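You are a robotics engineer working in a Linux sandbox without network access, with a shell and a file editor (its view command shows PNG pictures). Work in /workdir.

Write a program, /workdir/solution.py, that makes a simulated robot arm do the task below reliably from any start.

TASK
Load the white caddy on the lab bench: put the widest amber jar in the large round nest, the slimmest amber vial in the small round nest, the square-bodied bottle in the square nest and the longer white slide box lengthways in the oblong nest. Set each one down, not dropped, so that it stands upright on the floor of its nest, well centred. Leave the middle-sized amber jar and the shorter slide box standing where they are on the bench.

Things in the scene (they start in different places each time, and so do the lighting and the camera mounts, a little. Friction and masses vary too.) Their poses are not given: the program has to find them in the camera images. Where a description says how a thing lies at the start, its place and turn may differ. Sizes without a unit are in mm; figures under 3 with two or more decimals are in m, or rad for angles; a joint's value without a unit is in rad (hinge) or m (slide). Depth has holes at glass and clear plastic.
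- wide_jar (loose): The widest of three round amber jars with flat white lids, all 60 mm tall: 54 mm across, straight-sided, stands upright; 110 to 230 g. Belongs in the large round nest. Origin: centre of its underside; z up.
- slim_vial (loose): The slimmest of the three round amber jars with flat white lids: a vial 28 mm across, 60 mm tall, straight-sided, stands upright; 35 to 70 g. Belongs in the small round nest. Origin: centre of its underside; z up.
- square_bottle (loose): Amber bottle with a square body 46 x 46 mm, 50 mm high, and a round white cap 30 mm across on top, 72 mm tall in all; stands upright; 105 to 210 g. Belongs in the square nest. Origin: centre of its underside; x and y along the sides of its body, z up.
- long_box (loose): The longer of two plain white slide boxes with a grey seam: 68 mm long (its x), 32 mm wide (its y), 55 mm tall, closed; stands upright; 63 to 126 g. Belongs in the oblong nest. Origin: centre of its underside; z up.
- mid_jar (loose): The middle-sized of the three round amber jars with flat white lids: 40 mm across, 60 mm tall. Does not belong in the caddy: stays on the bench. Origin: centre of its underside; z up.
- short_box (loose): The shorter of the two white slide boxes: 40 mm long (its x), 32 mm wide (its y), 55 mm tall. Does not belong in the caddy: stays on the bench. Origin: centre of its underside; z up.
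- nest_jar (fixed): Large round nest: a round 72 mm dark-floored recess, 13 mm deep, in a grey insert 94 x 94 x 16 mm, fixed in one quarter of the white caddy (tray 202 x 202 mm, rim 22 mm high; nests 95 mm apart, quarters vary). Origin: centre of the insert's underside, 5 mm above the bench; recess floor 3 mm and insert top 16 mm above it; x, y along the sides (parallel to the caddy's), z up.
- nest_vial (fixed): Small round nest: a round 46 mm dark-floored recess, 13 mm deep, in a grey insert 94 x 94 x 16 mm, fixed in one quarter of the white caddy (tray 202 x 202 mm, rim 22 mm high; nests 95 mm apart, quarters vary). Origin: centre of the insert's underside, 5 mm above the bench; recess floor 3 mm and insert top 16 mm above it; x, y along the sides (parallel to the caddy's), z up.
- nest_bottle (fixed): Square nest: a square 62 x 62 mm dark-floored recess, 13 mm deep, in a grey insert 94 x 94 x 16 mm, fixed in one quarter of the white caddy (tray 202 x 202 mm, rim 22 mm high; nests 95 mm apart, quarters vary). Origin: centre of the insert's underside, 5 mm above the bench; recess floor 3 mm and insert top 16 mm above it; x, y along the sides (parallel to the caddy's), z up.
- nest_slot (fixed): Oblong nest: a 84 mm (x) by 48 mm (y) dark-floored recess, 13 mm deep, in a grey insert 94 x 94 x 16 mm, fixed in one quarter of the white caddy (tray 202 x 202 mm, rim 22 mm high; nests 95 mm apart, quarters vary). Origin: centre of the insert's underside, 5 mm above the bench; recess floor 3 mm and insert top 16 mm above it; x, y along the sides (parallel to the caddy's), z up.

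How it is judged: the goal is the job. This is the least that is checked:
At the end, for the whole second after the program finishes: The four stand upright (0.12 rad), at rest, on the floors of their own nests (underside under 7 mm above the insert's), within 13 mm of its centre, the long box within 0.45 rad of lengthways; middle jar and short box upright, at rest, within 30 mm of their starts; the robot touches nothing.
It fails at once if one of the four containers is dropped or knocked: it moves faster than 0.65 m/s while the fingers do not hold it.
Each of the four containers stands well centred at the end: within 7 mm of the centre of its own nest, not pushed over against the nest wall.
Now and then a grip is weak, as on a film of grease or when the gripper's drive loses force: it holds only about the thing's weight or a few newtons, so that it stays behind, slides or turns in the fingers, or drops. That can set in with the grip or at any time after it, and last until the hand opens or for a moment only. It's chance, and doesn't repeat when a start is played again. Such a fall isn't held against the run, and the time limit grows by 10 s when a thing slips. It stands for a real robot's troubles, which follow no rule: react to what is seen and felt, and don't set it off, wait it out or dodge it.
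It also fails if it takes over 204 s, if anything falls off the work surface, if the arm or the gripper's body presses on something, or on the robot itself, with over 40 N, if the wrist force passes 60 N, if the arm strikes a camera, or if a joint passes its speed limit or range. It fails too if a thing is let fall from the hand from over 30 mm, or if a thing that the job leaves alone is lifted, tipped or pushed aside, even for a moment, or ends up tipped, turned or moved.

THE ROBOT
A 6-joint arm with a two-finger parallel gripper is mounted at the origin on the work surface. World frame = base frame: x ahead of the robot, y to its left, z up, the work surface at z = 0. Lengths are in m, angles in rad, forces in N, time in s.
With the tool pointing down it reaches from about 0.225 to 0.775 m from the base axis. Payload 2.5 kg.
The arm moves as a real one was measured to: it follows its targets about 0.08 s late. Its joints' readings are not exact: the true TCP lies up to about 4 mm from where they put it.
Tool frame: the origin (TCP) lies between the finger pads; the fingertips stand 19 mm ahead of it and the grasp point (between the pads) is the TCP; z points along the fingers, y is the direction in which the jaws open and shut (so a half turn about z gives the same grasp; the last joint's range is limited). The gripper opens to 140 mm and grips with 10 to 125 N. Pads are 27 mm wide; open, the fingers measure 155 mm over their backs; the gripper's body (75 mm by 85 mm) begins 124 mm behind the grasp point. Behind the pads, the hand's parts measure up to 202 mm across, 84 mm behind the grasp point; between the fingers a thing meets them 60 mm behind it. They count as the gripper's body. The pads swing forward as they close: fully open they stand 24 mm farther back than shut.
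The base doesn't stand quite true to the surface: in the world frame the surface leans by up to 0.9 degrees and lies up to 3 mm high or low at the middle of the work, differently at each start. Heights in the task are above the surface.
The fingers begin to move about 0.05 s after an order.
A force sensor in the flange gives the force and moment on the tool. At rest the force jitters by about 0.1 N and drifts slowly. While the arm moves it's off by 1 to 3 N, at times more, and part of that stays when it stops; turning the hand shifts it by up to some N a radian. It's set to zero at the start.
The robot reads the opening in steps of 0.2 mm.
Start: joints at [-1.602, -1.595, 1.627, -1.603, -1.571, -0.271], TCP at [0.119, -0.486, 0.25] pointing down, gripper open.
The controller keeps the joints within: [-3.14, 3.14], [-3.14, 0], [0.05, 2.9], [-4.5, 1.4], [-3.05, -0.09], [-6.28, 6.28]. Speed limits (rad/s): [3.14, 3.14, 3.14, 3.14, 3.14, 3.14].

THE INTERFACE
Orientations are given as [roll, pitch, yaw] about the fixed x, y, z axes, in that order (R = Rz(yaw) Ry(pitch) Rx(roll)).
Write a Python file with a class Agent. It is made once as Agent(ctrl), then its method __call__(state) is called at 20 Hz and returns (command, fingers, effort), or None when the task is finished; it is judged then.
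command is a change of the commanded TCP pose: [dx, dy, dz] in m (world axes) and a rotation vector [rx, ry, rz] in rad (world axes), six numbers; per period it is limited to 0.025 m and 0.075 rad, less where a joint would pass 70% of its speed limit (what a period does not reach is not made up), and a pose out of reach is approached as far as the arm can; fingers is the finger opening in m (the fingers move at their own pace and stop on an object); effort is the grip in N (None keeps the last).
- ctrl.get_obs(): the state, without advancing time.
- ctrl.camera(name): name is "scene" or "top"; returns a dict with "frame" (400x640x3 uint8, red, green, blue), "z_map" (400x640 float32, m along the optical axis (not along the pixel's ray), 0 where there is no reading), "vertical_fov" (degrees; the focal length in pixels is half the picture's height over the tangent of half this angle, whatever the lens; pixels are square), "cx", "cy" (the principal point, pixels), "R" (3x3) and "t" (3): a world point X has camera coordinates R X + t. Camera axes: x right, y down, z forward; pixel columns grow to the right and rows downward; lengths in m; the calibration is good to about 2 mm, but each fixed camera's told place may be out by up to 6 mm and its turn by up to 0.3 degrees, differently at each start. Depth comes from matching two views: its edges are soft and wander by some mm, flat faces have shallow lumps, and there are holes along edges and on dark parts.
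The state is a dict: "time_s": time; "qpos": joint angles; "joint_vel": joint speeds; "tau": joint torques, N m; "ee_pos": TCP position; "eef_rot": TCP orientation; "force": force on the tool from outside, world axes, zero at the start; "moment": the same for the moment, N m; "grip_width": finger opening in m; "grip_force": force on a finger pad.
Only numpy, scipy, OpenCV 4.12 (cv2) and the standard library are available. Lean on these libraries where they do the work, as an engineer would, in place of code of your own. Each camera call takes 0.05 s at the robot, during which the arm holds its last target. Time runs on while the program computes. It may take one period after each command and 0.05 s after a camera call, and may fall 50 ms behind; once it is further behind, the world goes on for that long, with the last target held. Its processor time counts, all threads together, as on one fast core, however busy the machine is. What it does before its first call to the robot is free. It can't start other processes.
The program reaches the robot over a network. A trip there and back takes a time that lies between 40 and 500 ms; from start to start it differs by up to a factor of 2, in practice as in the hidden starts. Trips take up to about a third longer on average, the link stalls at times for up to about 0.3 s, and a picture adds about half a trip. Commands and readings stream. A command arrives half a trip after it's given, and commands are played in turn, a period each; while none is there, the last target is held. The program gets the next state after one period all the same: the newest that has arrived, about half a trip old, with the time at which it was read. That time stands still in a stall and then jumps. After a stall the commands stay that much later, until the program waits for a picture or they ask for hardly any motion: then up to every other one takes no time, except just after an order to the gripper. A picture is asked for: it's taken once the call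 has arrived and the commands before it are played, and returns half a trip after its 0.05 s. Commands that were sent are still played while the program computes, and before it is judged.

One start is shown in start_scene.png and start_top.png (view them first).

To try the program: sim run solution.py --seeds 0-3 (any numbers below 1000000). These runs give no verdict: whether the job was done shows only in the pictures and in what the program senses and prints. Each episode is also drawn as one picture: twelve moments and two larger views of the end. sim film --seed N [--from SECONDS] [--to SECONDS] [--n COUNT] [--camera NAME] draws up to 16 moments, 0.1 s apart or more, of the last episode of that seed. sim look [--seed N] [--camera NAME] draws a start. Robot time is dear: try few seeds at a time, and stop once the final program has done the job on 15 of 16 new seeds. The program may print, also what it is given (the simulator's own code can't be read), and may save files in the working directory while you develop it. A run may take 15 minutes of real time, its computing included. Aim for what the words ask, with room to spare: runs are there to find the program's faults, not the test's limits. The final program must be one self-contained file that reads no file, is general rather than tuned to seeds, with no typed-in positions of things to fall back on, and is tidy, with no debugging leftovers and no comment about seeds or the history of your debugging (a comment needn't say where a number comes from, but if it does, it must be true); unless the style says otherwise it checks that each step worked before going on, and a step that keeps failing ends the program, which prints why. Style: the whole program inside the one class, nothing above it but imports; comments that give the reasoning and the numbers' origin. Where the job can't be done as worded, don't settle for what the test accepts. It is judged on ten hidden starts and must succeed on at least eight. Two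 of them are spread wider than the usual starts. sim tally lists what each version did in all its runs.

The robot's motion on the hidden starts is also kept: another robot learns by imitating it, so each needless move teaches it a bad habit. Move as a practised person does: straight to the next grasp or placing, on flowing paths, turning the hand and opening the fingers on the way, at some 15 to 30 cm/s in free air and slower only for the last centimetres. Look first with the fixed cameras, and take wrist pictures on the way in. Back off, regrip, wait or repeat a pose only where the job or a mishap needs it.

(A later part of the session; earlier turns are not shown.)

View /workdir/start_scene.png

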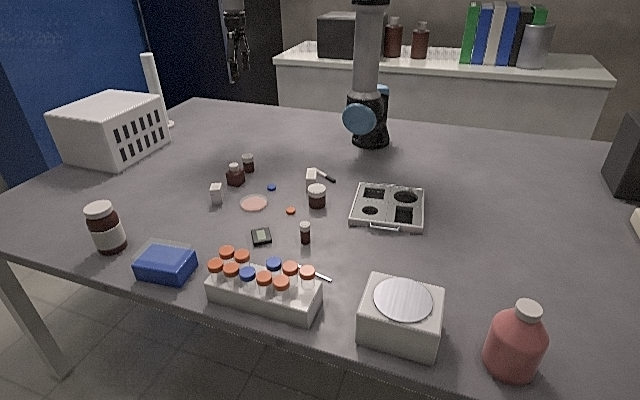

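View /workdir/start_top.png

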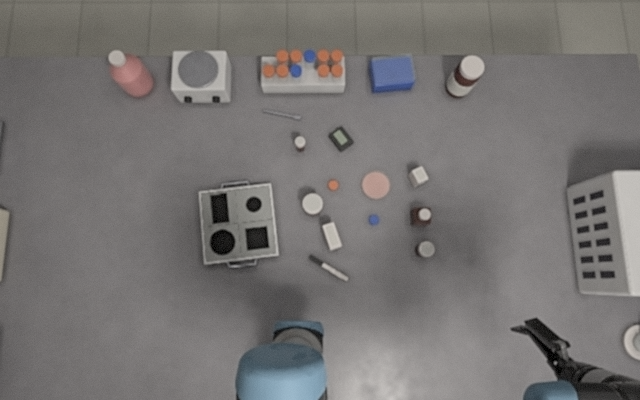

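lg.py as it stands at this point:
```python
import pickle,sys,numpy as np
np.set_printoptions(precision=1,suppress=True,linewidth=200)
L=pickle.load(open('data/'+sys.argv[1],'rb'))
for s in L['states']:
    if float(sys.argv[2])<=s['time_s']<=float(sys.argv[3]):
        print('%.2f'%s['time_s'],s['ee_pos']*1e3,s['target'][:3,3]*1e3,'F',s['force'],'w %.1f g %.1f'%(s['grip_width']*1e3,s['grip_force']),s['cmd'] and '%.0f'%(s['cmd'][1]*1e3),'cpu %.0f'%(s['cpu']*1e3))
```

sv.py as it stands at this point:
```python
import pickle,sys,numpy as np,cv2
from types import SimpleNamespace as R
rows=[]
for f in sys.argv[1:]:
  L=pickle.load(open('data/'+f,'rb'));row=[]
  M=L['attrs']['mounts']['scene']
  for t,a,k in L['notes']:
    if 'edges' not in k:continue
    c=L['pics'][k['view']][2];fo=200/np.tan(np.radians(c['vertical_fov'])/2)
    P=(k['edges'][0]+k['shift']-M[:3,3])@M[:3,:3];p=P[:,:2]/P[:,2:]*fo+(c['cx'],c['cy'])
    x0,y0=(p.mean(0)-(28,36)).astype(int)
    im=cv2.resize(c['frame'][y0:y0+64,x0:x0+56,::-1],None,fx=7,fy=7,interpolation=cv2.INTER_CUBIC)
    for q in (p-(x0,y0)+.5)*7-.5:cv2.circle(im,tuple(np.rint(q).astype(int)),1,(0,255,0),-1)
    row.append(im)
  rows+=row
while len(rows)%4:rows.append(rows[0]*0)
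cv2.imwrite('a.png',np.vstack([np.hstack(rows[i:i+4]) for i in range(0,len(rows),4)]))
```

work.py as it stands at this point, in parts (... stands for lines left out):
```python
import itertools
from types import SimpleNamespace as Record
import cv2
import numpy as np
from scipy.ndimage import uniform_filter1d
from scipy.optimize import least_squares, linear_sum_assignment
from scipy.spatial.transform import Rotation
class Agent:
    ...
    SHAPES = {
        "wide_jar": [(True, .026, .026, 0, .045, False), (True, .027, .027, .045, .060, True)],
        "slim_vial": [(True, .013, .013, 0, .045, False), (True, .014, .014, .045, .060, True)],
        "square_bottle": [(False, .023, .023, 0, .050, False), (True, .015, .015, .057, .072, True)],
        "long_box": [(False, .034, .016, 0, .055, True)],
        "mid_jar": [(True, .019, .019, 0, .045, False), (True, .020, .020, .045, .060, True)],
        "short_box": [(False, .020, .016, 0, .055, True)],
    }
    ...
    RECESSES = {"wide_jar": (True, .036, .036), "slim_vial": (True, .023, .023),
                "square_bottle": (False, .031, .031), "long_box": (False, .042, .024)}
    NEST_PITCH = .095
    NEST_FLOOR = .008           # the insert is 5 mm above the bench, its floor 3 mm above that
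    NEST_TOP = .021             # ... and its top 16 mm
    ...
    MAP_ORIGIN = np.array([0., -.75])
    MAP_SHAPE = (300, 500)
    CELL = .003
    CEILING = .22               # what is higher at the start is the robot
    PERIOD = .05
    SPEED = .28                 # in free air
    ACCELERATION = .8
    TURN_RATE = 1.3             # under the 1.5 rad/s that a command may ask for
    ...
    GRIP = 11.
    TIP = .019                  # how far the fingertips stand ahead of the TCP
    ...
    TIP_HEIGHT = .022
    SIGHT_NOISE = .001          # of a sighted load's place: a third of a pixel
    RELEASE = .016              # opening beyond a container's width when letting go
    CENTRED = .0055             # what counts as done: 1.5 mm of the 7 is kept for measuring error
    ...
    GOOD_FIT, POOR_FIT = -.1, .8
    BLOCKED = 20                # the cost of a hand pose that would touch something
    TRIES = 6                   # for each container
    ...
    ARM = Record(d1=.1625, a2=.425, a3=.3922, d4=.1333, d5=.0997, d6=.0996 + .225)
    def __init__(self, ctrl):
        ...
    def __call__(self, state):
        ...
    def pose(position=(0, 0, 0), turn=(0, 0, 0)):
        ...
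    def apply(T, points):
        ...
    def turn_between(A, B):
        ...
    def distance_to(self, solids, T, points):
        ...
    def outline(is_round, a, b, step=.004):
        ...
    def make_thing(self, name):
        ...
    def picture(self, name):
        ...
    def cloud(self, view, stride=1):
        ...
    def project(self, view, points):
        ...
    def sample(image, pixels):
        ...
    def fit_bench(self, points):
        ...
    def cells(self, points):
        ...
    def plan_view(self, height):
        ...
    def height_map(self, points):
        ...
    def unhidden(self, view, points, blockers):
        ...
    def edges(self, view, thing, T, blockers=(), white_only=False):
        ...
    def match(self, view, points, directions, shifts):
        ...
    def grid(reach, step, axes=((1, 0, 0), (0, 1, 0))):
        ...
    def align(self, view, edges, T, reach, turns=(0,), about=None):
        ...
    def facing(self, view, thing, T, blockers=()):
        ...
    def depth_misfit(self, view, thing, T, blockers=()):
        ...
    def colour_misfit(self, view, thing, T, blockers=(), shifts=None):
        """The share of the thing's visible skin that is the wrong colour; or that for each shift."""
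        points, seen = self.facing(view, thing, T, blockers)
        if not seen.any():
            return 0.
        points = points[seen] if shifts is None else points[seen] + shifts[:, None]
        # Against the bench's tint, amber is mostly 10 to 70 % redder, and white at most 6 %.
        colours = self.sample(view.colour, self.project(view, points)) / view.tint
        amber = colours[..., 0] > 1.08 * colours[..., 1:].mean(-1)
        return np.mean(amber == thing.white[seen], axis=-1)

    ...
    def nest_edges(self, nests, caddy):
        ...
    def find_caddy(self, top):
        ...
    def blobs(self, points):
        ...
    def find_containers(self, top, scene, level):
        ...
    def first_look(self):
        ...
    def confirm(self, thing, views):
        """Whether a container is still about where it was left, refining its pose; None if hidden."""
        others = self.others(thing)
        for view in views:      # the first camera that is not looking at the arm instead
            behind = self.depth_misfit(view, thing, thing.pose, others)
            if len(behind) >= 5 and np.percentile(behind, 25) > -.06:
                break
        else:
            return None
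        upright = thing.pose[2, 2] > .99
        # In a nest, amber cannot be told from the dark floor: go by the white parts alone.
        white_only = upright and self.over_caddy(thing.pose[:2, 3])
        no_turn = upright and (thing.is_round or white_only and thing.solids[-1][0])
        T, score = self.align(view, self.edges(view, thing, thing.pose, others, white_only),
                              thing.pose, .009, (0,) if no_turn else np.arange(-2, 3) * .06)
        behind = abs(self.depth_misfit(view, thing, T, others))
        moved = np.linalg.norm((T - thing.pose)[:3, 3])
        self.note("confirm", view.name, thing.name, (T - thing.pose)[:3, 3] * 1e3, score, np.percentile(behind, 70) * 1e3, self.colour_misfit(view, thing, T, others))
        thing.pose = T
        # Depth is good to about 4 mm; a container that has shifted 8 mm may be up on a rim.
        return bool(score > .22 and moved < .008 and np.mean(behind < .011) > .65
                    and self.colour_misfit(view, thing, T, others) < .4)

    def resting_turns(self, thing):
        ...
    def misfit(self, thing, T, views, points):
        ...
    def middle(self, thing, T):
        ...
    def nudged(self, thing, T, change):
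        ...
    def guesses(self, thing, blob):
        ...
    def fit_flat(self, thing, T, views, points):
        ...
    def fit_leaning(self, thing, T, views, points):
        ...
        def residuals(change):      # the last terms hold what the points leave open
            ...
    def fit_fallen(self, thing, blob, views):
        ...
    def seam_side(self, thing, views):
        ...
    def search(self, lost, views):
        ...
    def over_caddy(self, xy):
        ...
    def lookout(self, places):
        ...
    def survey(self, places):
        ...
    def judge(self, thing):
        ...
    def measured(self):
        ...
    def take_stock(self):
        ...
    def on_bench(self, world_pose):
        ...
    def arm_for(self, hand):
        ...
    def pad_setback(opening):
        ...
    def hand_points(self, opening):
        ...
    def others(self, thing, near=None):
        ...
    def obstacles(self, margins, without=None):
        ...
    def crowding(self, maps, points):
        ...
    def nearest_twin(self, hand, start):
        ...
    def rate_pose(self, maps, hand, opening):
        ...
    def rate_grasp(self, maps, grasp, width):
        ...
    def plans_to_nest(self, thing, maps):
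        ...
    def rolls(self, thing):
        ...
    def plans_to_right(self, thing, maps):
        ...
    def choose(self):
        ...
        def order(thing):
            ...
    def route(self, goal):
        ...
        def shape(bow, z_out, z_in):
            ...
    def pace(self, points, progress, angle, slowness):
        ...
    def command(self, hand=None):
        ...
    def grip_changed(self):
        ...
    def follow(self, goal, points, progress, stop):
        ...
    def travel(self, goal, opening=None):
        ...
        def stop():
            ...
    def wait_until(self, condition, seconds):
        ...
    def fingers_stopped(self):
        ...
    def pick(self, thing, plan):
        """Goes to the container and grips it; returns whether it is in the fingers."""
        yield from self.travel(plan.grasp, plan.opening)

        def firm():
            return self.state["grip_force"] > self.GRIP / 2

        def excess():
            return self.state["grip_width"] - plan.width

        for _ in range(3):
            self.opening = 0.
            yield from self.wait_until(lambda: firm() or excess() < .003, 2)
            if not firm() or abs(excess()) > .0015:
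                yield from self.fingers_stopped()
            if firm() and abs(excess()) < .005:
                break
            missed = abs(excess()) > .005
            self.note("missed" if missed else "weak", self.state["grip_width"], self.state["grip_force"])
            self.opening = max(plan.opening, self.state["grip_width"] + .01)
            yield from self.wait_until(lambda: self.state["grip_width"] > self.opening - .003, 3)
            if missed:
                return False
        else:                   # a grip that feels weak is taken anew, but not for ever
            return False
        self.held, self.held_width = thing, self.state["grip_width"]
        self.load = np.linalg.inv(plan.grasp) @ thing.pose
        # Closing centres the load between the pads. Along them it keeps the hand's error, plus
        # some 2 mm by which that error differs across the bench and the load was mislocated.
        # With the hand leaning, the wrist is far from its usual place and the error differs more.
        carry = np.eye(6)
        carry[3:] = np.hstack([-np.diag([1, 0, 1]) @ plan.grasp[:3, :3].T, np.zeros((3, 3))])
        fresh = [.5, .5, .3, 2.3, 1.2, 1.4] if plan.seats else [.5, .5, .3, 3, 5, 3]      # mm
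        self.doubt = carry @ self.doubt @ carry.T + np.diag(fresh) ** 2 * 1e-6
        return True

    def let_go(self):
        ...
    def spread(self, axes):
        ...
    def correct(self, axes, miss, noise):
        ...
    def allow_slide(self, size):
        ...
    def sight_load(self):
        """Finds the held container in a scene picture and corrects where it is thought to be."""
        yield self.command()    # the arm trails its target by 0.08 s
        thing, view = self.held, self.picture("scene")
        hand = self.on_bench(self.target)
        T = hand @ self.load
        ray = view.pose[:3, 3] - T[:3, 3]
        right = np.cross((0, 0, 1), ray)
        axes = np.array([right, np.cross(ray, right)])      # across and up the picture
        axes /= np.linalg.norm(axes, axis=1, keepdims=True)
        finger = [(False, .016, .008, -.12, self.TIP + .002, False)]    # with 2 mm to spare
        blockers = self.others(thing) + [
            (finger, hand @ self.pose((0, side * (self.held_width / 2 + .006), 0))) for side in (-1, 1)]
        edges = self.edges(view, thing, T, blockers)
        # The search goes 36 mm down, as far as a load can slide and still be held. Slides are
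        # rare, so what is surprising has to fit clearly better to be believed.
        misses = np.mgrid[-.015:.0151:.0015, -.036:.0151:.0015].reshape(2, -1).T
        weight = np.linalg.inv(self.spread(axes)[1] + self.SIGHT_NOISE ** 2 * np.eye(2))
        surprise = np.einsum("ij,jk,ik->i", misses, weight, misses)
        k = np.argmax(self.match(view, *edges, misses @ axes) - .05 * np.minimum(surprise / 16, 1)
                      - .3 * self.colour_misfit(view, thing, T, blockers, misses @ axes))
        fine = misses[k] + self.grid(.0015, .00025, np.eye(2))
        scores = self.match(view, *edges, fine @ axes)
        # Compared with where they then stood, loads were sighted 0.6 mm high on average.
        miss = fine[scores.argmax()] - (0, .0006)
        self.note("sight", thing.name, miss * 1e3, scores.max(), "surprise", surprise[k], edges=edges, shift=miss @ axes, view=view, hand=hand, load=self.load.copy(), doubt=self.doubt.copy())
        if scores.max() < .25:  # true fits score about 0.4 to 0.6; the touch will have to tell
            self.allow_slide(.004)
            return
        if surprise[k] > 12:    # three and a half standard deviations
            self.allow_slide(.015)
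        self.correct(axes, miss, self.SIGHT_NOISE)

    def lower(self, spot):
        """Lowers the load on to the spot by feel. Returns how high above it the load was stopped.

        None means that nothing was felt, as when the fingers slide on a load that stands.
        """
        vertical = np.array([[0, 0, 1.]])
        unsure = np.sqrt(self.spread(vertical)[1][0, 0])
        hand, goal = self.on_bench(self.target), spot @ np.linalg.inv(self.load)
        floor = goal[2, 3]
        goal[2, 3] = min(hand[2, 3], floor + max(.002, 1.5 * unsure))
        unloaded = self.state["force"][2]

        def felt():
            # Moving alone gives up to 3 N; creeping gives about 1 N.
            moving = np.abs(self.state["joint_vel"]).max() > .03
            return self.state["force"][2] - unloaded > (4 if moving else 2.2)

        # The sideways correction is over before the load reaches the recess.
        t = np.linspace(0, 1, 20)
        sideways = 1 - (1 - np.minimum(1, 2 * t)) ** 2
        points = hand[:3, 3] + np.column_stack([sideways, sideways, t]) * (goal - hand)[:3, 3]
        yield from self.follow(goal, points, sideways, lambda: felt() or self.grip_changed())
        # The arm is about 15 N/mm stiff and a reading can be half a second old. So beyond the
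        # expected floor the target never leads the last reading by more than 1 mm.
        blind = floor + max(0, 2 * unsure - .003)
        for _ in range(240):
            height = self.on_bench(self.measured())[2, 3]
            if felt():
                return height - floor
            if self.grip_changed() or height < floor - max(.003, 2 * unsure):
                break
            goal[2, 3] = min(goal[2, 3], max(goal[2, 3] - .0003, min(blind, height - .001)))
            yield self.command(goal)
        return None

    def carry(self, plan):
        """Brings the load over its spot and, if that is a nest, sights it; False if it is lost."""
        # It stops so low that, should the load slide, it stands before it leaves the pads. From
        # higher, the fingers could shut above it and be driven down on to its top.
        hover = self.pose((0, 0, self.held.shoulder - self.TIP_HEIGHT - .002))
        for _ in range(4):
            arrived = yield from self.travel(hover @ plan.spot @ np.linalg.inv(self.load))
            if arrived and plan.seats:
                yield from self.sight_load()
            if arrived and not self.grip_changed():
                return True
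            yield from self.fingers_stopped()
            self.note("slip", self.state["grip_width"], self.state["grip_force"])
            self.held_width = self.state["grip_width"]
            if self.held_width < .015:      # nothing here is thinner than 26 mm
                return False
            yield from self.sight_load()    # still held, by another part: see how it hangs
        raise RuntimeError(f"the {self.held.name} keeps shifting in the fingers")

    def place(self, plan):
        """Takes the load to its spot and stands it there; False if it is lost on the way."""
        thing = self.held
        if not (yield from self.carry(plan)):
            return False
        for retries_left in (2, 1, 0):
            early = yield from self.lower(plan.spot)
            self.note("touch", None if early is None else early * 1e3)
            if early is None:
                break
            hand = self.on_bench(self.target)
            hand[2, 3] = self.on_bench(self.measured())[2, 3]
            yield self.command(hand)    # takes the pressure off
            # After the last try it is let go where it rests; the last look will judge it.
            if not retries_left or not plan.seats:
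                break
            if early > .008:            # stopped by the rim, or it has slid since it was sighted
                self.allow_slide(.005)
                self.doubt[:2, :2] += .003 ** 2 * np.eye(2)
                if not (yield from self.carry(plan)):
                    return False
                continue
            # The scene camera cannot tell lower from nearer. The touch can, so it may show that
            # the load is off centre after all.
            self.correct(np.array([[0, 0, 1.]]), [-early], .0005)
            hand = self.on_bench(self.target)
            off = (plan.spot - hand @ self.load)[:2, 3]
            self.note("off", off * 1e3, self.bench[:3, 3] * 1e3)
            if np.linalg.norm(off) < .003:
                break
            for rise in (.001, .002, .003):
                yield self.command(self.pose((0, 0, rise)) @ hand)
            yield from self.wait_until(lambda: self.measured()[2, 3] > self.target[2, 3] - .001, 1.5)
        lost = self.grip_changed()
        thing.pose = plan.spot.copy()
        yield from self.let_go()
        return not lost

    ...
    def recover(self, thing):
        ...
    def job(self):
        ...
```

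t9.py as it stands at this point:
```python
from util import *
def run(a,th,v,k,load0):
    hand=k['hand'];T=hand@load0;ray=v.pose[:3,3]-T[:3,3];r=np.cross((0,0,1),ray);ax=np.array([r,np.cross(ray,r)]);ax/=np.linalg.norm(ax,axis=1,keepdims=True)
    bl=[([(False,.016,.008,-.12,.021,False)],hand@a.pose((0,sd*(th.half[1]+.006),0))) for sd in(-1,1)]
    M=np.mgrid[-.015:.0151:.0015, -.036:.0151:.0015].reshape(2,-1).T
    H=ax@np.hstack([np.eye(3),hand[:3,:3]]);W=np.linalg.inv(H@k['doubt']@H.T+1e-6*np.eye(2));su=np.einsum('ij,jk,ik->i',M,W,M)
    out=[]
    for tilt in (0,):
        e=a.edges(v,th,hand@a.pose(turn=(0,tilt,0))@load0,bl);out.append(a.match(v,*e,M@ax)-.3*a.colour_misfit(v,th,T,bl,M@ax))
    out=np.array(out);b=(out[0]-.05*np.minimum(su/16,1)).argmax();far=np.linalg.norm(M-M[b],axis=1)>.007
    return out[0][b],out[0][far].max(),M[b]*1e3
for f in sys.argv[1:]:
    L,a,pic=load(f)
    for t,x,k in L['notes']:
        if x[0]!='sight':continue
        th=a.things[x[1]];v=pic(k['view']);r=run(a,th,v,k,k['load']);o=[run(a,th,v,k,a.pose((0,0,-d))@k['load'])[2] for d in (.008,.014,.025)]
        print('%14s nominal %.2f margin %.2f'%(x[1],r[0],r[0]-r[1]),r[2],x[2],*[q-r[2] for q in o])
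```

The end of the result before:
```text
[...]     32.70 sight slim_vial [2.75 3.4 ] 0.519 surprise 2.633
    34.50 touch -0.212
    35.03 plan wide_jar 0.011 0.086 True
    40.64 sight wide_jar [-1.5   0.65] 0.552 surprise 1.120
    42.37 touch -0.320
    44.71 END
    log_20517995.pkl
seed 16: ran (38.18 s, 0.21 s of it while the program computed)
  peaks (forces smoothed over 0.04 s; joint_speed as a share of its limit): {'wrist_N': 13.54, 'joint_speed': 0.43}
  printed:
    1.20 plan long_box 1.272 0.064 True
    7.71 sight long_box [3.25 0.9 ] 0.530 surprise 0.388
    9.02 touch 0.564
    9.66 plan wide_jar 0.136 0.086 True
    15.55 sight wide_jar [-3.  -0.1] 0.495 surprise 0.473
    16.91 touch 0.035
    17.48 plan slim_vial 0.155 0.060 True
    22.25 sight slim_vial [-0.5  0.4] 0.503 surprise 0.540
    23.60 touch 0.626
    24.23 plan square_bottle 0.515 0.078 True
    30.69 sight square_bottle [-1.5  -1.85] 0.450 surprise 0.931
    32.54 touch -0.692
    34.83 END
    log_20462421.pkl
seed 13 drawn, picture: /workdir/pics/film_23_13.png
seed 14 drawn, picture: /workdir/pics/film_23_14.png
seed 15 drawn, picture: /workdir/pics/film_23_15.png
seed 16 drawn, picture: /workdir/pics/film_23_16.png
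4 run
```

```bash
cd /workdir; python3 lg.py log_20316677.pkl 117.6 119.5 | cut -c1-110; echo; python3 lg.py log_20491523.pkl 17.6 22.8 | awk 'NR%3==0' | cut -c1-110; echo; python3 lg.py log_20517995.pkl 4.2 5.3 | cut -c1-110
python3 - <<'E'
import pickle,numpy as np
np.set_printoptions(precision=1,suppress=True)
for f in ('log_20491523','log_20454193','log_20517995','log_20462421'):
    L=pickle.load(open(f'/workdir/data/{f}.pkl','rb'));print(f)
    for t,a,k in L['notes']:
        if a[0]=='confirm':print('  %.1f'%t,*[round(float(x),2) if isinstance(x,float) else x for x in a[1:]])
E
python3 sv.py log_20491523.pkl
```

View /workdir/a.png

```text
117.63 [ 395.3 -163.9   73.8] [ 394.8 -165.3   58.3] F [ 2.2 -0.  -0.5] w 67.4 g 13.2 0 cpu 2
117.68 [ 395.2 -164.1   72.4] [ 394.8 -165.3   57.4] F [ 3.2  0.4 -1.2] w 67.4 g 13.2 0 cpu 3
117.73 [ 395.1 -164.2   70.9] [ 394.8 -165.3   56.6] F [ 2.9  0.2 -1. ] w 67.4 g 13.2 0 cpu 0
117.78 [ 395.  -164.4   69.3] [ 394.8 -165.3   54.8] F [ 2.6  0.5 -1.2] w 67.4 g 13.2 0 cpu 0
117.83 [ 394.9 -164.6   67.6] [ 394.8 -165.3   52.2] F [ 2.3  0.1 -1.3] w 67.4 g 13.2 0 cpu 0
117.88 [ 394.8 -164.7   66. ] [ 394.9 -165.3   48.8] F [ 3.5  0.5 -1.3] w 67.4 g 13.2 0 cpu 0
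117.90 [ 394.8 -164.8   65. ] [ 394.9 -165.4   45.5] F [ 2.6  0.3 -0.9] w 67.4 g 13.2 0 cpu 4
117.95 [ 394.7 -164.9   63. ] [ 395.  -165.4   42.7] F [ 2.6  0.5 -0.5] w 67.4 g 13.2 0 cpu 3
118.03 [ 394.7 -165.1   60.5] [ 395.  -165.4   40.2] F [ 3.2  0.2 -0.6] w 67.4 g 13.2 0 cpu 0
118.08 [ 394.6 -165.1   59.5] [ 395.  -165.4   38.2] F [ 2.2 -0.  -0. ] w 67.4 g 13.2 0 cpu 0
118.10 [ 394.7 -165.1   59.1] [ 395.  -165.4   36.4] F [ 2.5 -0.6  0.1] w 67.4 g 13.2 0 cpu 0
118.15 [ 394.7 -165.2   58.3] [ 395.1 -165.4   35. ] F [2.  0.4 0.3] w 67.4 g 13.2 0 cpu 0
118.20 [ 394.7 -165.2   57.5] [ 395.1 -165.4   34.3] F [ 2.6 -0.1 -0.5] w 67.4 g 13.2 0 cpu 0
118.22 [ 394.7 -165.2   57.2] [ 395.1 -165.4   33.5] F [ 2.5 -0.2 -0.3] w 67.4 g 13.2 0 cpu 0
118.27 [ 394.8 -165.2   56.1] [ 395.1 -165.4   33.2] F [ 3.   0.3 -0.3] w 67.4 g 13.2 0 cpu 0
118.37 [ 394.9 -165.3   52.5] [ 395.1 -165.5   32.9] F [ 2.  -0.1 -0.4] w 67.4 g 13.2 0 cpu 0
118.42 [ 394.9 -165.3   49.5] [ 395.1 -165.5   32.6] F [ 2.5  0.5 -0.4] w 67.4 g 13.2 0 cpu 0
118.47 [ 394.9 -165.3   45.8] [ 395.1 -165.5   32.6] F [ 2.5  0.1 -0.6] w 67.4 g 13.2 0 cpu 3
118.53 [ 394.9 -165.3   42.9] [ 395.1 -165.5   32.6] F [ 2.8 -0.  -1.1] w 67.4 g 13.2 0 cpu 3
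118.58 [ 394.9 -165.3   40.4] [ 395.1 -165.5   32.6] F [ 2.2  0.  -0.8] w 67.4 g 13.2 0 cpu 2
118.62 [ 394.9 -165.3   38.2] [ 395.1 -165.5   32.6] F [ 3.  -0.3 -0.9] w 67.4 g 13.2 0 cpu 1
118.64 [ 394.9 -165.3   37.6] [ 395.1 -165.5   32.6] F [ 2.8 -0.3 -1.1] w 67.4 g 13.2 0 cpu 1
118.67 [ 394.9 -165.3   36.4] [ 395.1 -165.5   32.6] F [ 2.8  0.4 -0.8] w 67.4 g 13.2 0 cpu 2
118.72 [ 394.9 -165.4   35.1] [ 395.1 -165.5   32.6] F [ 2.   0.2 -0.6] w 67.4 g 13.2 0 cpu 3
118.83 [ 395.2 -165.8   34.3] [ 395.1 -165.4   34.3] F [ 1.   2.4 12.7] w 67.4 g 14.0 0 cpu 0
118.86 [ 395.3 -165.9   34.2] [ 395.1 -165.4   34.3] F [ 0.9  2.4 14. ] w 67.4 g 14.1 83 cpu 0
118.89 [ 395.3 -166.    34.2] [ 395.1 -165.4   34.3] F [ 0.6  3.  16. ] w 67.4 g 14.2 83 cpu 0
118.94 [ 395.4 -166.1   34.1] [ 395.1 -165.4   34.3] F [ 0.8  3.  16.4] w 67.4 g 14.2 83 cpu 2
119.03 [ 395.5 -166.2   34. ] [ 395.1 -165.4   34.3] F [ 0.3  3.4 17.9] w 67.4 g 14.3 83 cpu 0
119.08 [ 395.5 -166.2   34. ] [ 395.1 -165.4   34.3] F [-0.   3.4 18.3] w 67.4 g 14.3 83 cpu 3
119.13 [ 395.5 -166.2   34. ] [ 395.1 -165.4   34.3] F [ 0.3  3.3 18. ] w 67.4 g 14.3 83 cpu 0
119.18 [ 395.5 -166.2   34. ] [ 395.1 -165.4   34.3] F [ 0.5  3.5 17.9] w 67.4 g 14.3 83 cpu 0
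119.18 [ 395.5 -166.2   34. ] [ 395.1 -165.4   34.3] F [ 0.5  3.5 17.9] w 67.4 g 14.3 83 cpu 1
119.20 [ 395.5 -166.2   34. ] [ 395.1 -165.4   34.3] F [-0.   3.3 17.7] w 67.4 g 14.3 83 cpu 0
119.25 [ 395.5 -166.2   34.1] [ 395.1 -165.4   34.3] F [ 1.8 -0.  13.2] w 67.4 g 13.9 83 cpu 0
119.38 [ 395.1 -165.5   34.3] [ 395.1 -165.4   35.1] F [2.6 0.8 0.5] w 81.2 g 0.0 83 cpu 61
119.41 [ 395.1 -165.4   34.3] [ 395.  -165.4   36. ] F [2.6 0.4 0.5] w 83.3 g 0.0 83 cpu 0
119.43 [ 395.1 -165.4   34.3] [ 395.  -165.4   37.8] F [2.6 0.5 0.9] w 83.3 g 0.0 83 cpu 3
119.48 [ 395.1 -165.4   34.3] [ 395.  -165.4   40.4] F [2.6 0.5 0.3] w 83.5 g 0.0 83 cpu 0

17.96 [457.3 201.9  85.2] [456.8 200.7  80.4] F [ 1.9 -3.4 -0.1] w 26.9 g 15.1 0 cpu 0
18.06 [457.3 201.9  85.2] [456.8 200.7  79.5] F [ 2.2 -3.4 -0. ] w 26.9 g 15.1 0 cpu 0
18.29 [457.3 201.9  85.2] [456.8 200.7  78.6] F [ 2.  -3.2 -0.1] w 26.9 g 15.1 0 cpu 0
18.43 [457.  201.3  84.5] [456.8 200.7  78.4] F [ 2.  -3.3 -0.3] w 26.9 g 15.1 0 cpu 1
18.53 [456.9 200.8  82.9] [456.8 200.7  78.4] F [ 2.  -3.6 -0.3] w 26.9 g 15.1 0 cpu 2
18.73 [456.7 200.7  79.8] [456.8 200.7  78.4] F [ 2.6 -3.3 -0.4] w 26.9 g 15.1 0 cpu 2
18.89 [456.8 200.7  78.8] [456.8 200.7  77.8] F [ 2.2 -3.1  0.2] w 26.9 g 15.1 0 cpu 0
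19.02 [456.8 200.7  78.3] [456.8 200.7  77.3] F [ 2.3 -3.5 -0.3] w 26.9 g 15.1 0 cpu 1
19.18 [456.8 200.7  78.3] [456.8 200.7  77.3] F [ 2.3 -3.2 -0.4] w 26.9 g 15.1 0 cpu 0
19.35 [456.8 200.7  78.3] [456.8 200.7  77.3] F [ 2.6 -2.9  0.1] w 26.9 g 15.1 0 cpu 0
19.48 [456.8 200.7  77.7] [456.8 200.7  76.7] F [ 2.  -3.  -0.1] w 26.9 g 15.1 0 cpu 0
19.63 [456.7 200.7  77.3] [456.8 200.7  76.3] F [ 2.3 -2.9 -0.2] w 26.9 g 15.1 0 cpu 0
19.79 [456.8 200.7  77.3] [456.8 200.7  76.3] F [ 2.5 -2.6  0.1] w 26.9 g 15.1 0 cpu 1
19.93 [456.8 200.7  77.2] [456.8 200.7  76.2] F [ 2.5 -3.  -0.2] w 26.9 g 15.1 0 cpu 0
20.08 [456.8 200.7  76.6] [456.8 200.7  75.6] F [ 2.4 -2.8 -0.2] w 26.9 g 15.1 0 cpu 0
20.24 [456.7 200.7  76.2] [456.8 200.7  75.2] F [ 2.2 -3.1 -0.5] w 26.9 g 15.1 0 cpu 0
20.33 [456.8 200.7  76.2] [456.8 200.7  75.2] F [ 2.4 -3.1 -0.5] w 26.9 g 15.1 0 cpu 0
20.52 [456.8 200.7  76.1] [456.8 200.7  75.1] F [ 2.5 -3.1 -0.1] w 26.9 g 15.1 0 cpu 0
20.68 [456.7 200.7  75.6] [456.8 200.7  74.6] F [ 2.4 -3.3 -0.5] w 26.9 g 15.1 0 cpu 0
20.82 [456.7 200.7  75.2] [456.8 200.7  74.2] F [ 2.4 -3.6 -0.5] w 26.9 g 15.1 0 cpu 0
20.98 [456.8 200.7  75.2] [456.8 200.7  74.2] F [ 2.6 -3.5 -0.6] w 26.9 g 15.1 0 cpu 0
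21.14 [456.8 200.7  75. ] [456.8 200.7  74. ] F [ 2.4 -3.3 -0.2] w 26.9 g 15.1 0 cpu 0
21.27 [456.7 200.7  74.6] [456.8 200.7  73.6] F [ 2.4 -3.4 -0.3] w 26.9 g 15.1 0 cpu 0
21.43 [456.7 200.7  74.2] [456.8 200.7  73.2] F [ 2.1 -3.2 -0.1] w 26.9 g 15.1 0 cpu 0
21.51 [456.7 200.7  74.1] [456.8 200.7  73.1] F [ 2.5 -3.1 -0.1] w 26.9 g 15.1 0 cpu 0
21.51 [456.7 200.7  74.1] [456.8 200.7  73.1] F [ 2.5 -3.1 -0.1] w 26.9 g 15.1 0 cpu 0
21.85 [456.7 200.7  73.6] [456.8 200.7  72.6] F [ 2.5 -3.1  0. ] w 26.9 g 15.1 0 cpu 0
22.02 [456.7 200.7  73.5] [456.8 200.7  72.5] F [ 2.5 -3.2  0.1] w 26.9 g 15.1 0 cpu 0
22.13 [456.8 200.7  73.3] [456.8 200.7  72.5] F [ 2.7 -3.4  0.2] w 26.9 g 15.1 43 cpu 0
22.34 [456.7 200.7  73. ] [456.8 200.7  72.5] F [ 2.5 -3.2  0.5] w 26.9 g 15.1 43 cpu 0
22.43 [456.8 200.7  72.7] [456.8 200.7  72.5] F [ 2.9 -2.8  0.4] w 26.9 g 15.1 43 cpu 0
22.64 [456.7 200.7  72.5] [456.8 200.7  72.5] F [ 2.4 -3.1  0.4] w 26.9 g 15.1 43 cpu 0
22.79 [456.8 200.7  72.4] [457.2 200.   81.1] F [ 2.7 -3.3  1. ] w 43.5 g 0.0 43 cpu 0

4.21 [ 447.3 -415.6   34.4] [ 447.2 -415.6   38.2] F [-2.4  0.2  1.4] w 31.7 g 12.3 0 cpu 0
4.26 [ 447.3 -415.6   34.4] [ 447.2 -415.7   43.2] F [-2.6  0.1  1. ] w 31.7 g 12.3 0 cpu 0
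4.27 [ 447.3 -415.6   34.4] [ 447.2 -415.8   50.1] F [-2.7 -0.   1.3] w 31.7 g 12.3 0 cpu 2
4.31 [ 447.3 -415.6   34.4] [ 447.2 -415.9   59.1] F [-2.2  0.5  0.8] w 31.7 g 12.3 0 cpu 0
4.36 [ 447.3 -415.6   34.3] [ 447.2 -416.1   70. ] F [-2.7  0.3  0.9] w 31.5 g 12.6 0 cpu 0
4.45 [ 447.3 -415.6   34.3] [ 447.8 -415.1   82.6] F [-2.5  0.2  1.1] w 31.5 g 12.6 0 cpu 0
4.49 [ 447.3 -415.6   34.3] [ 449.5 -412.2   94.3] F [-2.7  0.5  0.9] w 31.5 g 12.6 0 cpu 0
4.53 [ 447.3 -415.6   34.3] [ 452.4 -406.9  104.1] F [-2.6  0.4  0.8] w 31.5 g 12.6 0 cpu 0
4.58 [ 447.3 -415.6   34.4] [ 456.5 -399.5  112.5] F [-2.5 -0.4 -0.2] w 31.5 g 12.5 0 cpu 0
4.62 [ 447.2 -415.5   34.6] [ 461.8 -389.5  119.1] F [-2.6 -0.  -1.1] w 31.5 g 12.4 0 cpu 0
4.67 [ 447.1 -415.4   35.7] [ 467.8 -378.   124. ] F [-2.3  0.  -1.9] w 31.5 g 12.0 0 cpu 0
4.76 [ 447.  -415.4   42.2] [ 473.9 -365.8  126.9] F [-1.3  0.6 -2. ] w 31.5 g 10.8 0 cpu 0
4.81 [ 447.  -415.5   48.6] [ 480.  -353.4  128.5] F [-2.1  0.5 -2. ] w 31.5 g 10.8 0 cpu 2
4.85 [ 447.  -415.6   55.5] [ 486.  -340.9  129.1] F [-0.7 -0.  -2.7] w 31.3 g 10.8 0 cpu 0
4.90 [ 447.1 -415.6   65.6] [ 491.9 -328.2  129.1] F [-1.8 -0.7 -1.3] w 31.1 g 10.7 0 cpu 3
4.92 [ 447.3 -415.5   71.3] [ 495.7 -319.8  129.1] F [-1.  -0.6 -1.2] w 22.8 g 0.0 0 cpu 3
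4.97 [ 448.2 -414.3   83.4] [ 497.6 -315.6  129. ] F [-3.  -1.2  0.2] w 3.2 g 0.0 0 cpu 0
5.03 [ 450.2 -411.3   94.8] [ 497.6 -315.6  129. ] F [-2.1 -1.1  2.1] w 0.0 g 0.0 0 cpu 0
5.05 [ 451.6 -408.9   99.9] [ 497.6 -315.6  129. ] F [-2.4 -2.   1.7] w 0.0 g 0.0 0 cpu 2
5.10 [ 455.2 -402.3  108.9] [ 497.4 -315.7  130.4] F [-3.9 -2.1  2.4] w 0.0 g 0.0 0 cpu 238
log_20491523
  42.4 top wide_jar [-2.   0.5  0. ] 0.58 6.09 0.0
  42.4 top slim_vial [-1.5  0.5  0. ] 0.59 4.67 0.0
  42.4 top square_bottle [-2.  1.  0.] 0.63 7.25 0.12
  42.4 top long_box [-1.   0.5  0. ] 0.49 4.91 0.0
log_20454193
  35.3 top wide_jar [-2.5 -1.   0. ] 0.62 4.65 0.0
  35.3 top slim_vial [-1.  -0.5  0. ] 0.65 9.66 0.0
  35.3 top square_bottle [-2.  0.  0.] 0.64 5.96 0.12
  35.3 top long_box [ 0.5 -0.5  0. ] 0.57 6.45 0.0
log_20517995
  6.4 scene long_box [-1.5  0.5  0. ] 0.5 19.25 0.0
  9.0 top wide_jar [-0.5  0.   0. ] 0.58 7.36 0.0
  9.0 top slim_vial [-0.5  0.   0. ] 0.53 5.95 0.0
  9.0 top square_bottle [0.  0.5 0. ] 0.47 6.47 0.15
  9.0 top long_box [0. 0. 0.] 0.43 5.89 0.0
  46.0 top wide_jar [-2.5  0.5  0. ] 0.56 4.33 0.0
  46.0 top slim_vial [ 0.5 -0.5  0. ] 0.59 6.81 0.0
  46.0 top square_bottle [-0.5  1.   0. ] 0.61 5.16 0.12
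  46.0 top long_box [-0.5  2.   0. ] 0.5 3.1 0.0
log_20462421
  36.4 top wide_jar [-2.5  0.5  0. ] 0.6 6.81 0.0
  36.4 top slim_vial [-2.5 -0.5  0. ] 0.56 6.91 0.0
  36.4 top square_bottle [-1.5  1.5  0. ] 0.62 3.92 0.08
  36.4 top long_box [ 0. -1.  0.] 0.5 4.34 0.0
```

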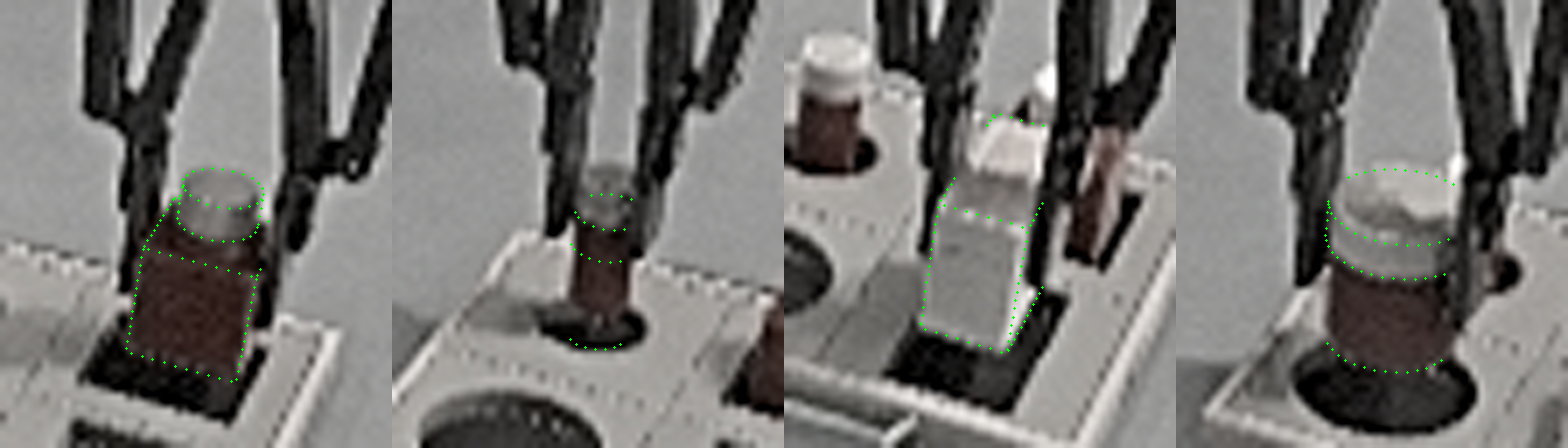

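```bash
cd /workdir; python3 - <<'E'
s=open('work.py').read()
def rep(a,b):
    global s
    assert a in s,a
    s=s.replace(a,b)
def between(a,b,new):
    global s
    i=s.index(a);j=s.index(b,i);s=s[:i]+new+s[j:]
rep('''        # Compared with where they then stood, loads were sighted 0.6 mm high on average.
        miss = fine[scores.argmax()] - (0, .0006)
''','''        miss = fine[scores.argmax()]
''')
rep('''        amber = colours[..., 0] > 1.08 * colours[..., 1:].mean(-1)
''','''        rest = colours[..., 1:].mean(-1)
        amber = colours[..., 0] - rest > np.maximum(.08 * rest, .035)   # in black, that is noise
''')
rep("- .3 * self.colour_misfit(view, thing, T, blockers, misses","- .6 * self.colour_misfit(view, thing, T, blockers, misses")
rep('''        # Depth is good to about 4 mm; a container that has shifted 8 mm may be up on a rim.
        return bool(score > .22 and moved < .008 and np.mean(behind < .011) > .65
''','''        # From above, depth is good to about 4 mm. From the side it blurs into the bench behind, so
        # the edges must fit better. A container that has shifted 8 mm may be up on a rim.
        least_score, tolerance = (.22, .011) if view.name == "top" else (.35, .025)
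        return bool(score > least_score and moved < .008 and np.mean(behind < tolerance) > .65
''')
rep("[.5, .5, .3, 3, 5, 3]","[.5, .5, .3, 5, 5, 5]")
rep('''        self.load = np.linalg.inv(plan.grasp) @ thing.pose
''','''        self.load = np.linalg.inv(plan.grasp) @ thing.pose
        # However the load may slide, the hand can always go as low as it would have had to.
        plan.lowest = (plan.spot @ np.linalg.inv(self.load))[2, 3]
''')
rep("    def lower(self, spot):","    def lower(self, plan):")
rep("self.lower(plan.spot)","self.lower(plan)")
rep("on to the spot by feel. Returns how high above it the load was stopped.","on to its spot by feel. Returns how much too soon it was stopped.")
rep("hand, goal = self.on_bench(self.target), spot @ np.linalg.inv(self.load)","hand, goal = self.on_bench(self.target), plan.spot @ np.linalg.inv(self.load)")
between("        # The arm is about 15 N/mm stiff","    def carry(",'''        # The arm is about 15 N/mm stiff and a reading can be half a second old. So beyond the
        # expected floor the target leads the last reading by only 1 mm; by 2 if the way is long.
        blind = floor + max(0, 2 * unsure - .003)
        lowest = min(floor, plan.lowest) - max(.003, min(2 * unsure, .006))
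        for _ in range(400):
            height = self.on_bench(self.measured())[2, 3]
            if felt():
                return height - floor
            if self.grip_changed() or height < lowest:
                break
            lead = .002 if height - lowest > .008 and goal[2, 3] - lowest > .006 else .001
            goal[2, 3] = min(goal[2, 3], max(goal[2, 3] - .3 * lead, min(blind, height - lead)))
            yield self.command(goal)
        return None

''')
rep('''            # The scene camera cannot tell lower''','''            if early < -.004:           # it had slid less than it seemed to: no news of its place
                break
            # The scene camera cannot tell lower''')
open('work.py','w').write(s)
t=open('t9.py').read().replace("-.3*a.colour","-.6*a.colour")
open('t9.py','w').write(t)
E
python3 t9.py log_19753471.pkl log_19763106.pkl log_19745561.pkl log_19752471.pkl log_18488899.pkl log_18460566.pkl log_18513193.pkl log_18458655.pkl log_20491523.pkl log_20454193.pkl log_20517995.pkl log_20462421.pkl | sort; sed -n '/def lower/,/def carry/p' work.py
```

```text
      long_box nominal 0.45 margin 0.09 [3.  1.5] [2.8 0.5] [ 0. -6.] [  0. -12.] [  1.5 -21. ]
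      long_box nominal 0.46 margin 0.11 [3.  1.5] [3.  1.5] [ 0. -6.] [  1.5 -12. ] [  1.5 -21. ]
      long_box nominal 0.48 margin 0.10 [1.5 1.5] [1.8 1.3] [ 0. -6.] [  0. -12.] [  0. -21.]
      long_box nominal 0.50 margin 0.05 [1.5 3. ] [1.3 2.5] [ 0. -6.] [  0. -12.] [ 0.  10.5]
      long_box nominal 0.53 margin 0.08 [3.  1.5] [3.3 0.9] [ 0. -6.] [  0. -12.] [  0. -21.]
      long_box nominal 0.55 margin 0.11 [3.  1.5] [3. 2.] [-1.5 -6. ] [  0.  -10.5] [  3.  -16.5]
      long_box nominal 0.56 margin 0.09 [1.5 3. ] [1.3 3.2] [ 0. -6.] [  0.  -10.5] [  0.  -19.5]
      long_box nominal 0.56 margin 0.10 [0. 3.] [-0.5  3. ] [ 0. -6.] [  0.  -10.5] [  0.  -19.5]
      long_box nominal 0.56 margin 0.13 [3.  1.5] [2.8 0.7] [ 0. -6.] [  0. -12.] [  0. -21.]
      long_box nominal 0.62 margin 0.11 [-1.5 -1.5] [-1.5 -0.7] [ 0.  -4.5] [  0.  -10.5] [  0.  -19.5]
      long_box nominal 0.64 margin 0.09 [ 1.5 -1.5] [ 1.3 -1.2] [ 0. -3.] [  0.  -10.5] [  0. -18.]
      long_box nominal 0.68 margin 0.09 [0. 0.] [ 0.5 -0.3] [ 0. -6.] [  0. -12.] [  0. -21.]
      wide_jar nominal 0.41 margin 0.12 [0. 0.] [-0.8 -0.6] [ 0. -6.] [  0.  -10.5] [  0.  -19.5]
      wide_jar nominal 0.42 margin 0.13 [ 0.  -1.5] [ 0.  -0.5] [ 0. -6.] [  0. -12.] [  0. -21.]
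      wide_jar nominal 0.43 margin 0.11 [0. 0.] [ 0.2 -0.1] [ 0. -6.] [  0. -12.] [  0. -21.]
      wide_jar nominal 0.44 margin 0.12 [0. 0.] [-1.7  1. ] [ 0.  -4.5] [  0.  -10.5] [  0.  -19.5]
      wide_jar nominal 0.46 margin 0.16 [-1.5  0. ] [-1.5  1.5] [ 0. -6.] [  0. -12.] [  0. -21.]
      wide_jar nominal 0.47 margin 0.08 [ 0.  -1.5] [ 0.8 -1.2] [ 1.5 -6. ] [  0. -12.] [  0.  -22.5]
      wide_jar nominal 0.48 margin 0.13 [0. 0.] [ 0.  -0.2] [ 0. -6.] [  0. -12.] [  0.  -22.5]
      wide_jar nominal 0.49 margin 0.08 [-1.5  0. ] [-3.  -0.1] [-1.5 -6. ] [ -1.5 -12. ] [ -1.5 -21. ]
      wide_jar nominal 0.51 margin 0.12 [0. 0.] [0.5 0.8] [ 0. -6.] [  0. -12.] [  1.5 -21. ]
      wide_jar nominal 0.51 margin 0.13 [ 1.5 -1.5] [ 3.3 -2.5] [ 0. -6.] [  0. -12.] [  0.  -22.5]
      wide_jar nominal 0.54 margin 0.16 [4.5 0. ] [4.  0.5] [ 0. -6.] [  0.  -10.5] [  0. -21.]
      wide_jar nominal 0.55 margin 0.17 [-1.5  1.5] [-1.5  0.7] [ 0. -6.] [  0. -12.] [  0. -21.]
     slim_vial nominal 0.42 margin 0.09 [  3.  -10.5] [  1.5 -24.3] [ 0.  -7.5] [  0. -12.] [  0.  -22.5]
     slim_vial nominal 0.46 margin 0.16 [0. 0.] [-0.2 -0.7] [ 0.  -7.5] [  0. -12.] [  1.5 -21. ]
     slim_vial nominal 0.46 margin 0.20 [0.  1.5] [0.2 1.8] [ 0. -6.] [  0. -12.] [  0. -21.]
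     slim_vial nominal 0.48 margin 0.18 [0.  1.5] [0.  1.5] [ 0. -6.] [  0.  -10.5] [  0.  -19.5]
     slim_vial nominal 0.49 margin 0.21 [0.  1.5] [-0.5  0.4] [ 0.  -7.5] [  0. -12.] [  0. -21.]
     slim_vial nominal 0.50 margin 0.21 [3. 3.] [3.  3.3] [ 0. -6.] [  1.5 -12. ] [  0. -21.]
     slim_vial nominal 0.50 margin 0.24 [ 0. -3.] [-0.2 -2.2] [ 0. -6.] [  0. -12.] [  0. -21.]
     slim_vial nominal 0.51 margin 0.18 [1.5 3. ] [2.8 3.4] [ 1.5 -6. ] [  0.  -10.5] [  0.  -19.5]
     slim_vial nominal 0.53 margin 0.16 [-1.5  1.5] [0.2 1.3] [ 1.5 -7.5] [  0. -12.] [  0. -21.]
     slim_vial nominal 0.53 margin 0.22 [6. 3.] [6.3 2.4] [ 0. -6.] [  0. -12.] [  0. -21.]
     slim_vial nominal 0.58 margin 0.15 [1.5 3. ] [1.5 3.5] [ 1.5 -6. ] [  1.5 -12. ] [  1.5 -21. ]
     slim_vial nominal 0.60 margin 0.20 [0.  1.5] [0.2 1.5] [ 0.  -7.5] [  0. -12.] [  1.5 -22.5]
 square_bottle nominal 0.37 margin 0.04 [-1.5  0. ] [-1.7 -0.2] [ 0.  -7.5] [  0.  -13.5] [  0.  -22.5]
 square_bottle nominal 0.38 margin 0.04 [3. 3.] [-1.   3.5] [-1.5 -6. ] [-3. -6.] [  0.  -22.5]
 square_bottle nominal 0.38 margin 0.08 [1.5 1.5] [0.  0.5] [-1.5 -6. ] [ -1.5 -12. ] [ -1.5 -21. ]
 square_bottle nominal 0.38 margin 0.11 [3. 3.] [2.  2.8] [ 0. -6.] [  0.  -10.5] [  0. -21.]
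 square_bottle nominal 0.40 margin 0.04 [1.5 4.5] [0.2 3.8] [ 0. -6.] [-1.5 -6. ] [  0. -21.]
 square_bottle nominal 0.40 margin 0.09 [1.5 0. ] [2.3 1.3] [ 1.5 -4.5] [  1.5 -12. ] [  0. -21.]
 square_bottle nominal 0.40 margin 0.10 [4.5 0. ] [ 6.  -0.3] [ 0. -6.] [  0.  -10.5] [  0. -21.]
 square_bottle nominal 0.40 margin 0.13 [ 3. -3.] [ 1.8 -2.5] [ 0. -6.] [  0. -12.] [  0. -21.]
 square_bottle nominal 0.42 margin 0.10 [0. 0.] [-1.5 -1.8] [-1.5 -4.5] [  0.  -10.5] [  0.  -19.5]
 square_bottle nominal 0.42 margin 0.13 [0.  1.5] [-0.5  1.7] [ 0. -6.] [  0.  -10.5] [  0. -21.]
 square_bottle nominal 0.43 margin 0.08 [-1.5  4.5] [-2.   4.3] [ 0.  -7.5] [  0. -12.] [  0.  -22.5]
 square_bottle nominal 0.45 margin 0.12 [3.  1.5] [4.2 0. ] [ 0.  -7.5] [  0.  -13.5] [  1.5 -24. ]
 square_bottle nominal 0.51 margin 0.13 [0. 0.] [0.8 0.2] [ 0. -6.] [  1.5 -10.5] [  1.5 -19.5]
    def lower(self, plan):
        """Lowers the load on to its spot by feel. Returns how much too soon it was stopped.

        None means that nothing was felt, as when the fingers slide on a load that stands.
        """
        vertical = np.array([[0, 0, 1.]])
        unsure = np.sqrt(self.spread(vertical)[1][0, 0])
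        hand, goal = self.on_bench(self.target), plan.spot @ np.linalg.inv(self.load)
        floor = goal[2, 3]
        goal[2, 3] = min(hand[2, 3], floor + max(.002, 1.5 * unsure))
        unloaded = self.state["force"][2]

        def felt():
            # Moving alone gives up to 3 N; creeping gives about 1 N.
            moving = np.abs(self.state["joint_vel"]).max() > .03
            return self.state["force"][2] - unloaded > (4 if moving else 2.2)

        # The sideways correction is over before the load reaches the recess.
        t = np.linspace(0, 1, 20)
        sideways = 1 - (1 - np.minimum(1, 2 * t)) ** 2
        points = hand[:3, 3] + np.column_stack([sideways, sideways, t]) * (goal - hand)[:3, 3]
        yield from self.follow(goal, points, sideways, lambda: felt() or self.grip_changed())
        # The arm is about 15 N/mm stiff and a reading can be half a second old. So beyond the
        # expected floor the target leads the last reading by only 1 mm; by 2 if the way is long.
        blind = floor + max(0, 2 * unsure - .003)
        lowest = min(floor, plan.lowest) - max(.003, min(2 * unsure, .006))
        for _ in range(400):
            height = self.on_bench(self.measured())[2, 3]
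            if felt():
                return height - floor
            if self.grip_changed() or height < lowest:
                break
            lead = .002 if height - lowest > .008 and goal[2, 3] - lowest > .006 else .001
            goal[2, 3] = min(goal[2, 3], max(goal[2, 3] - .3 * lead, min(blind, height - lead)))
            yield self.command(goal)
        return None

    def carry(self, plan):
```

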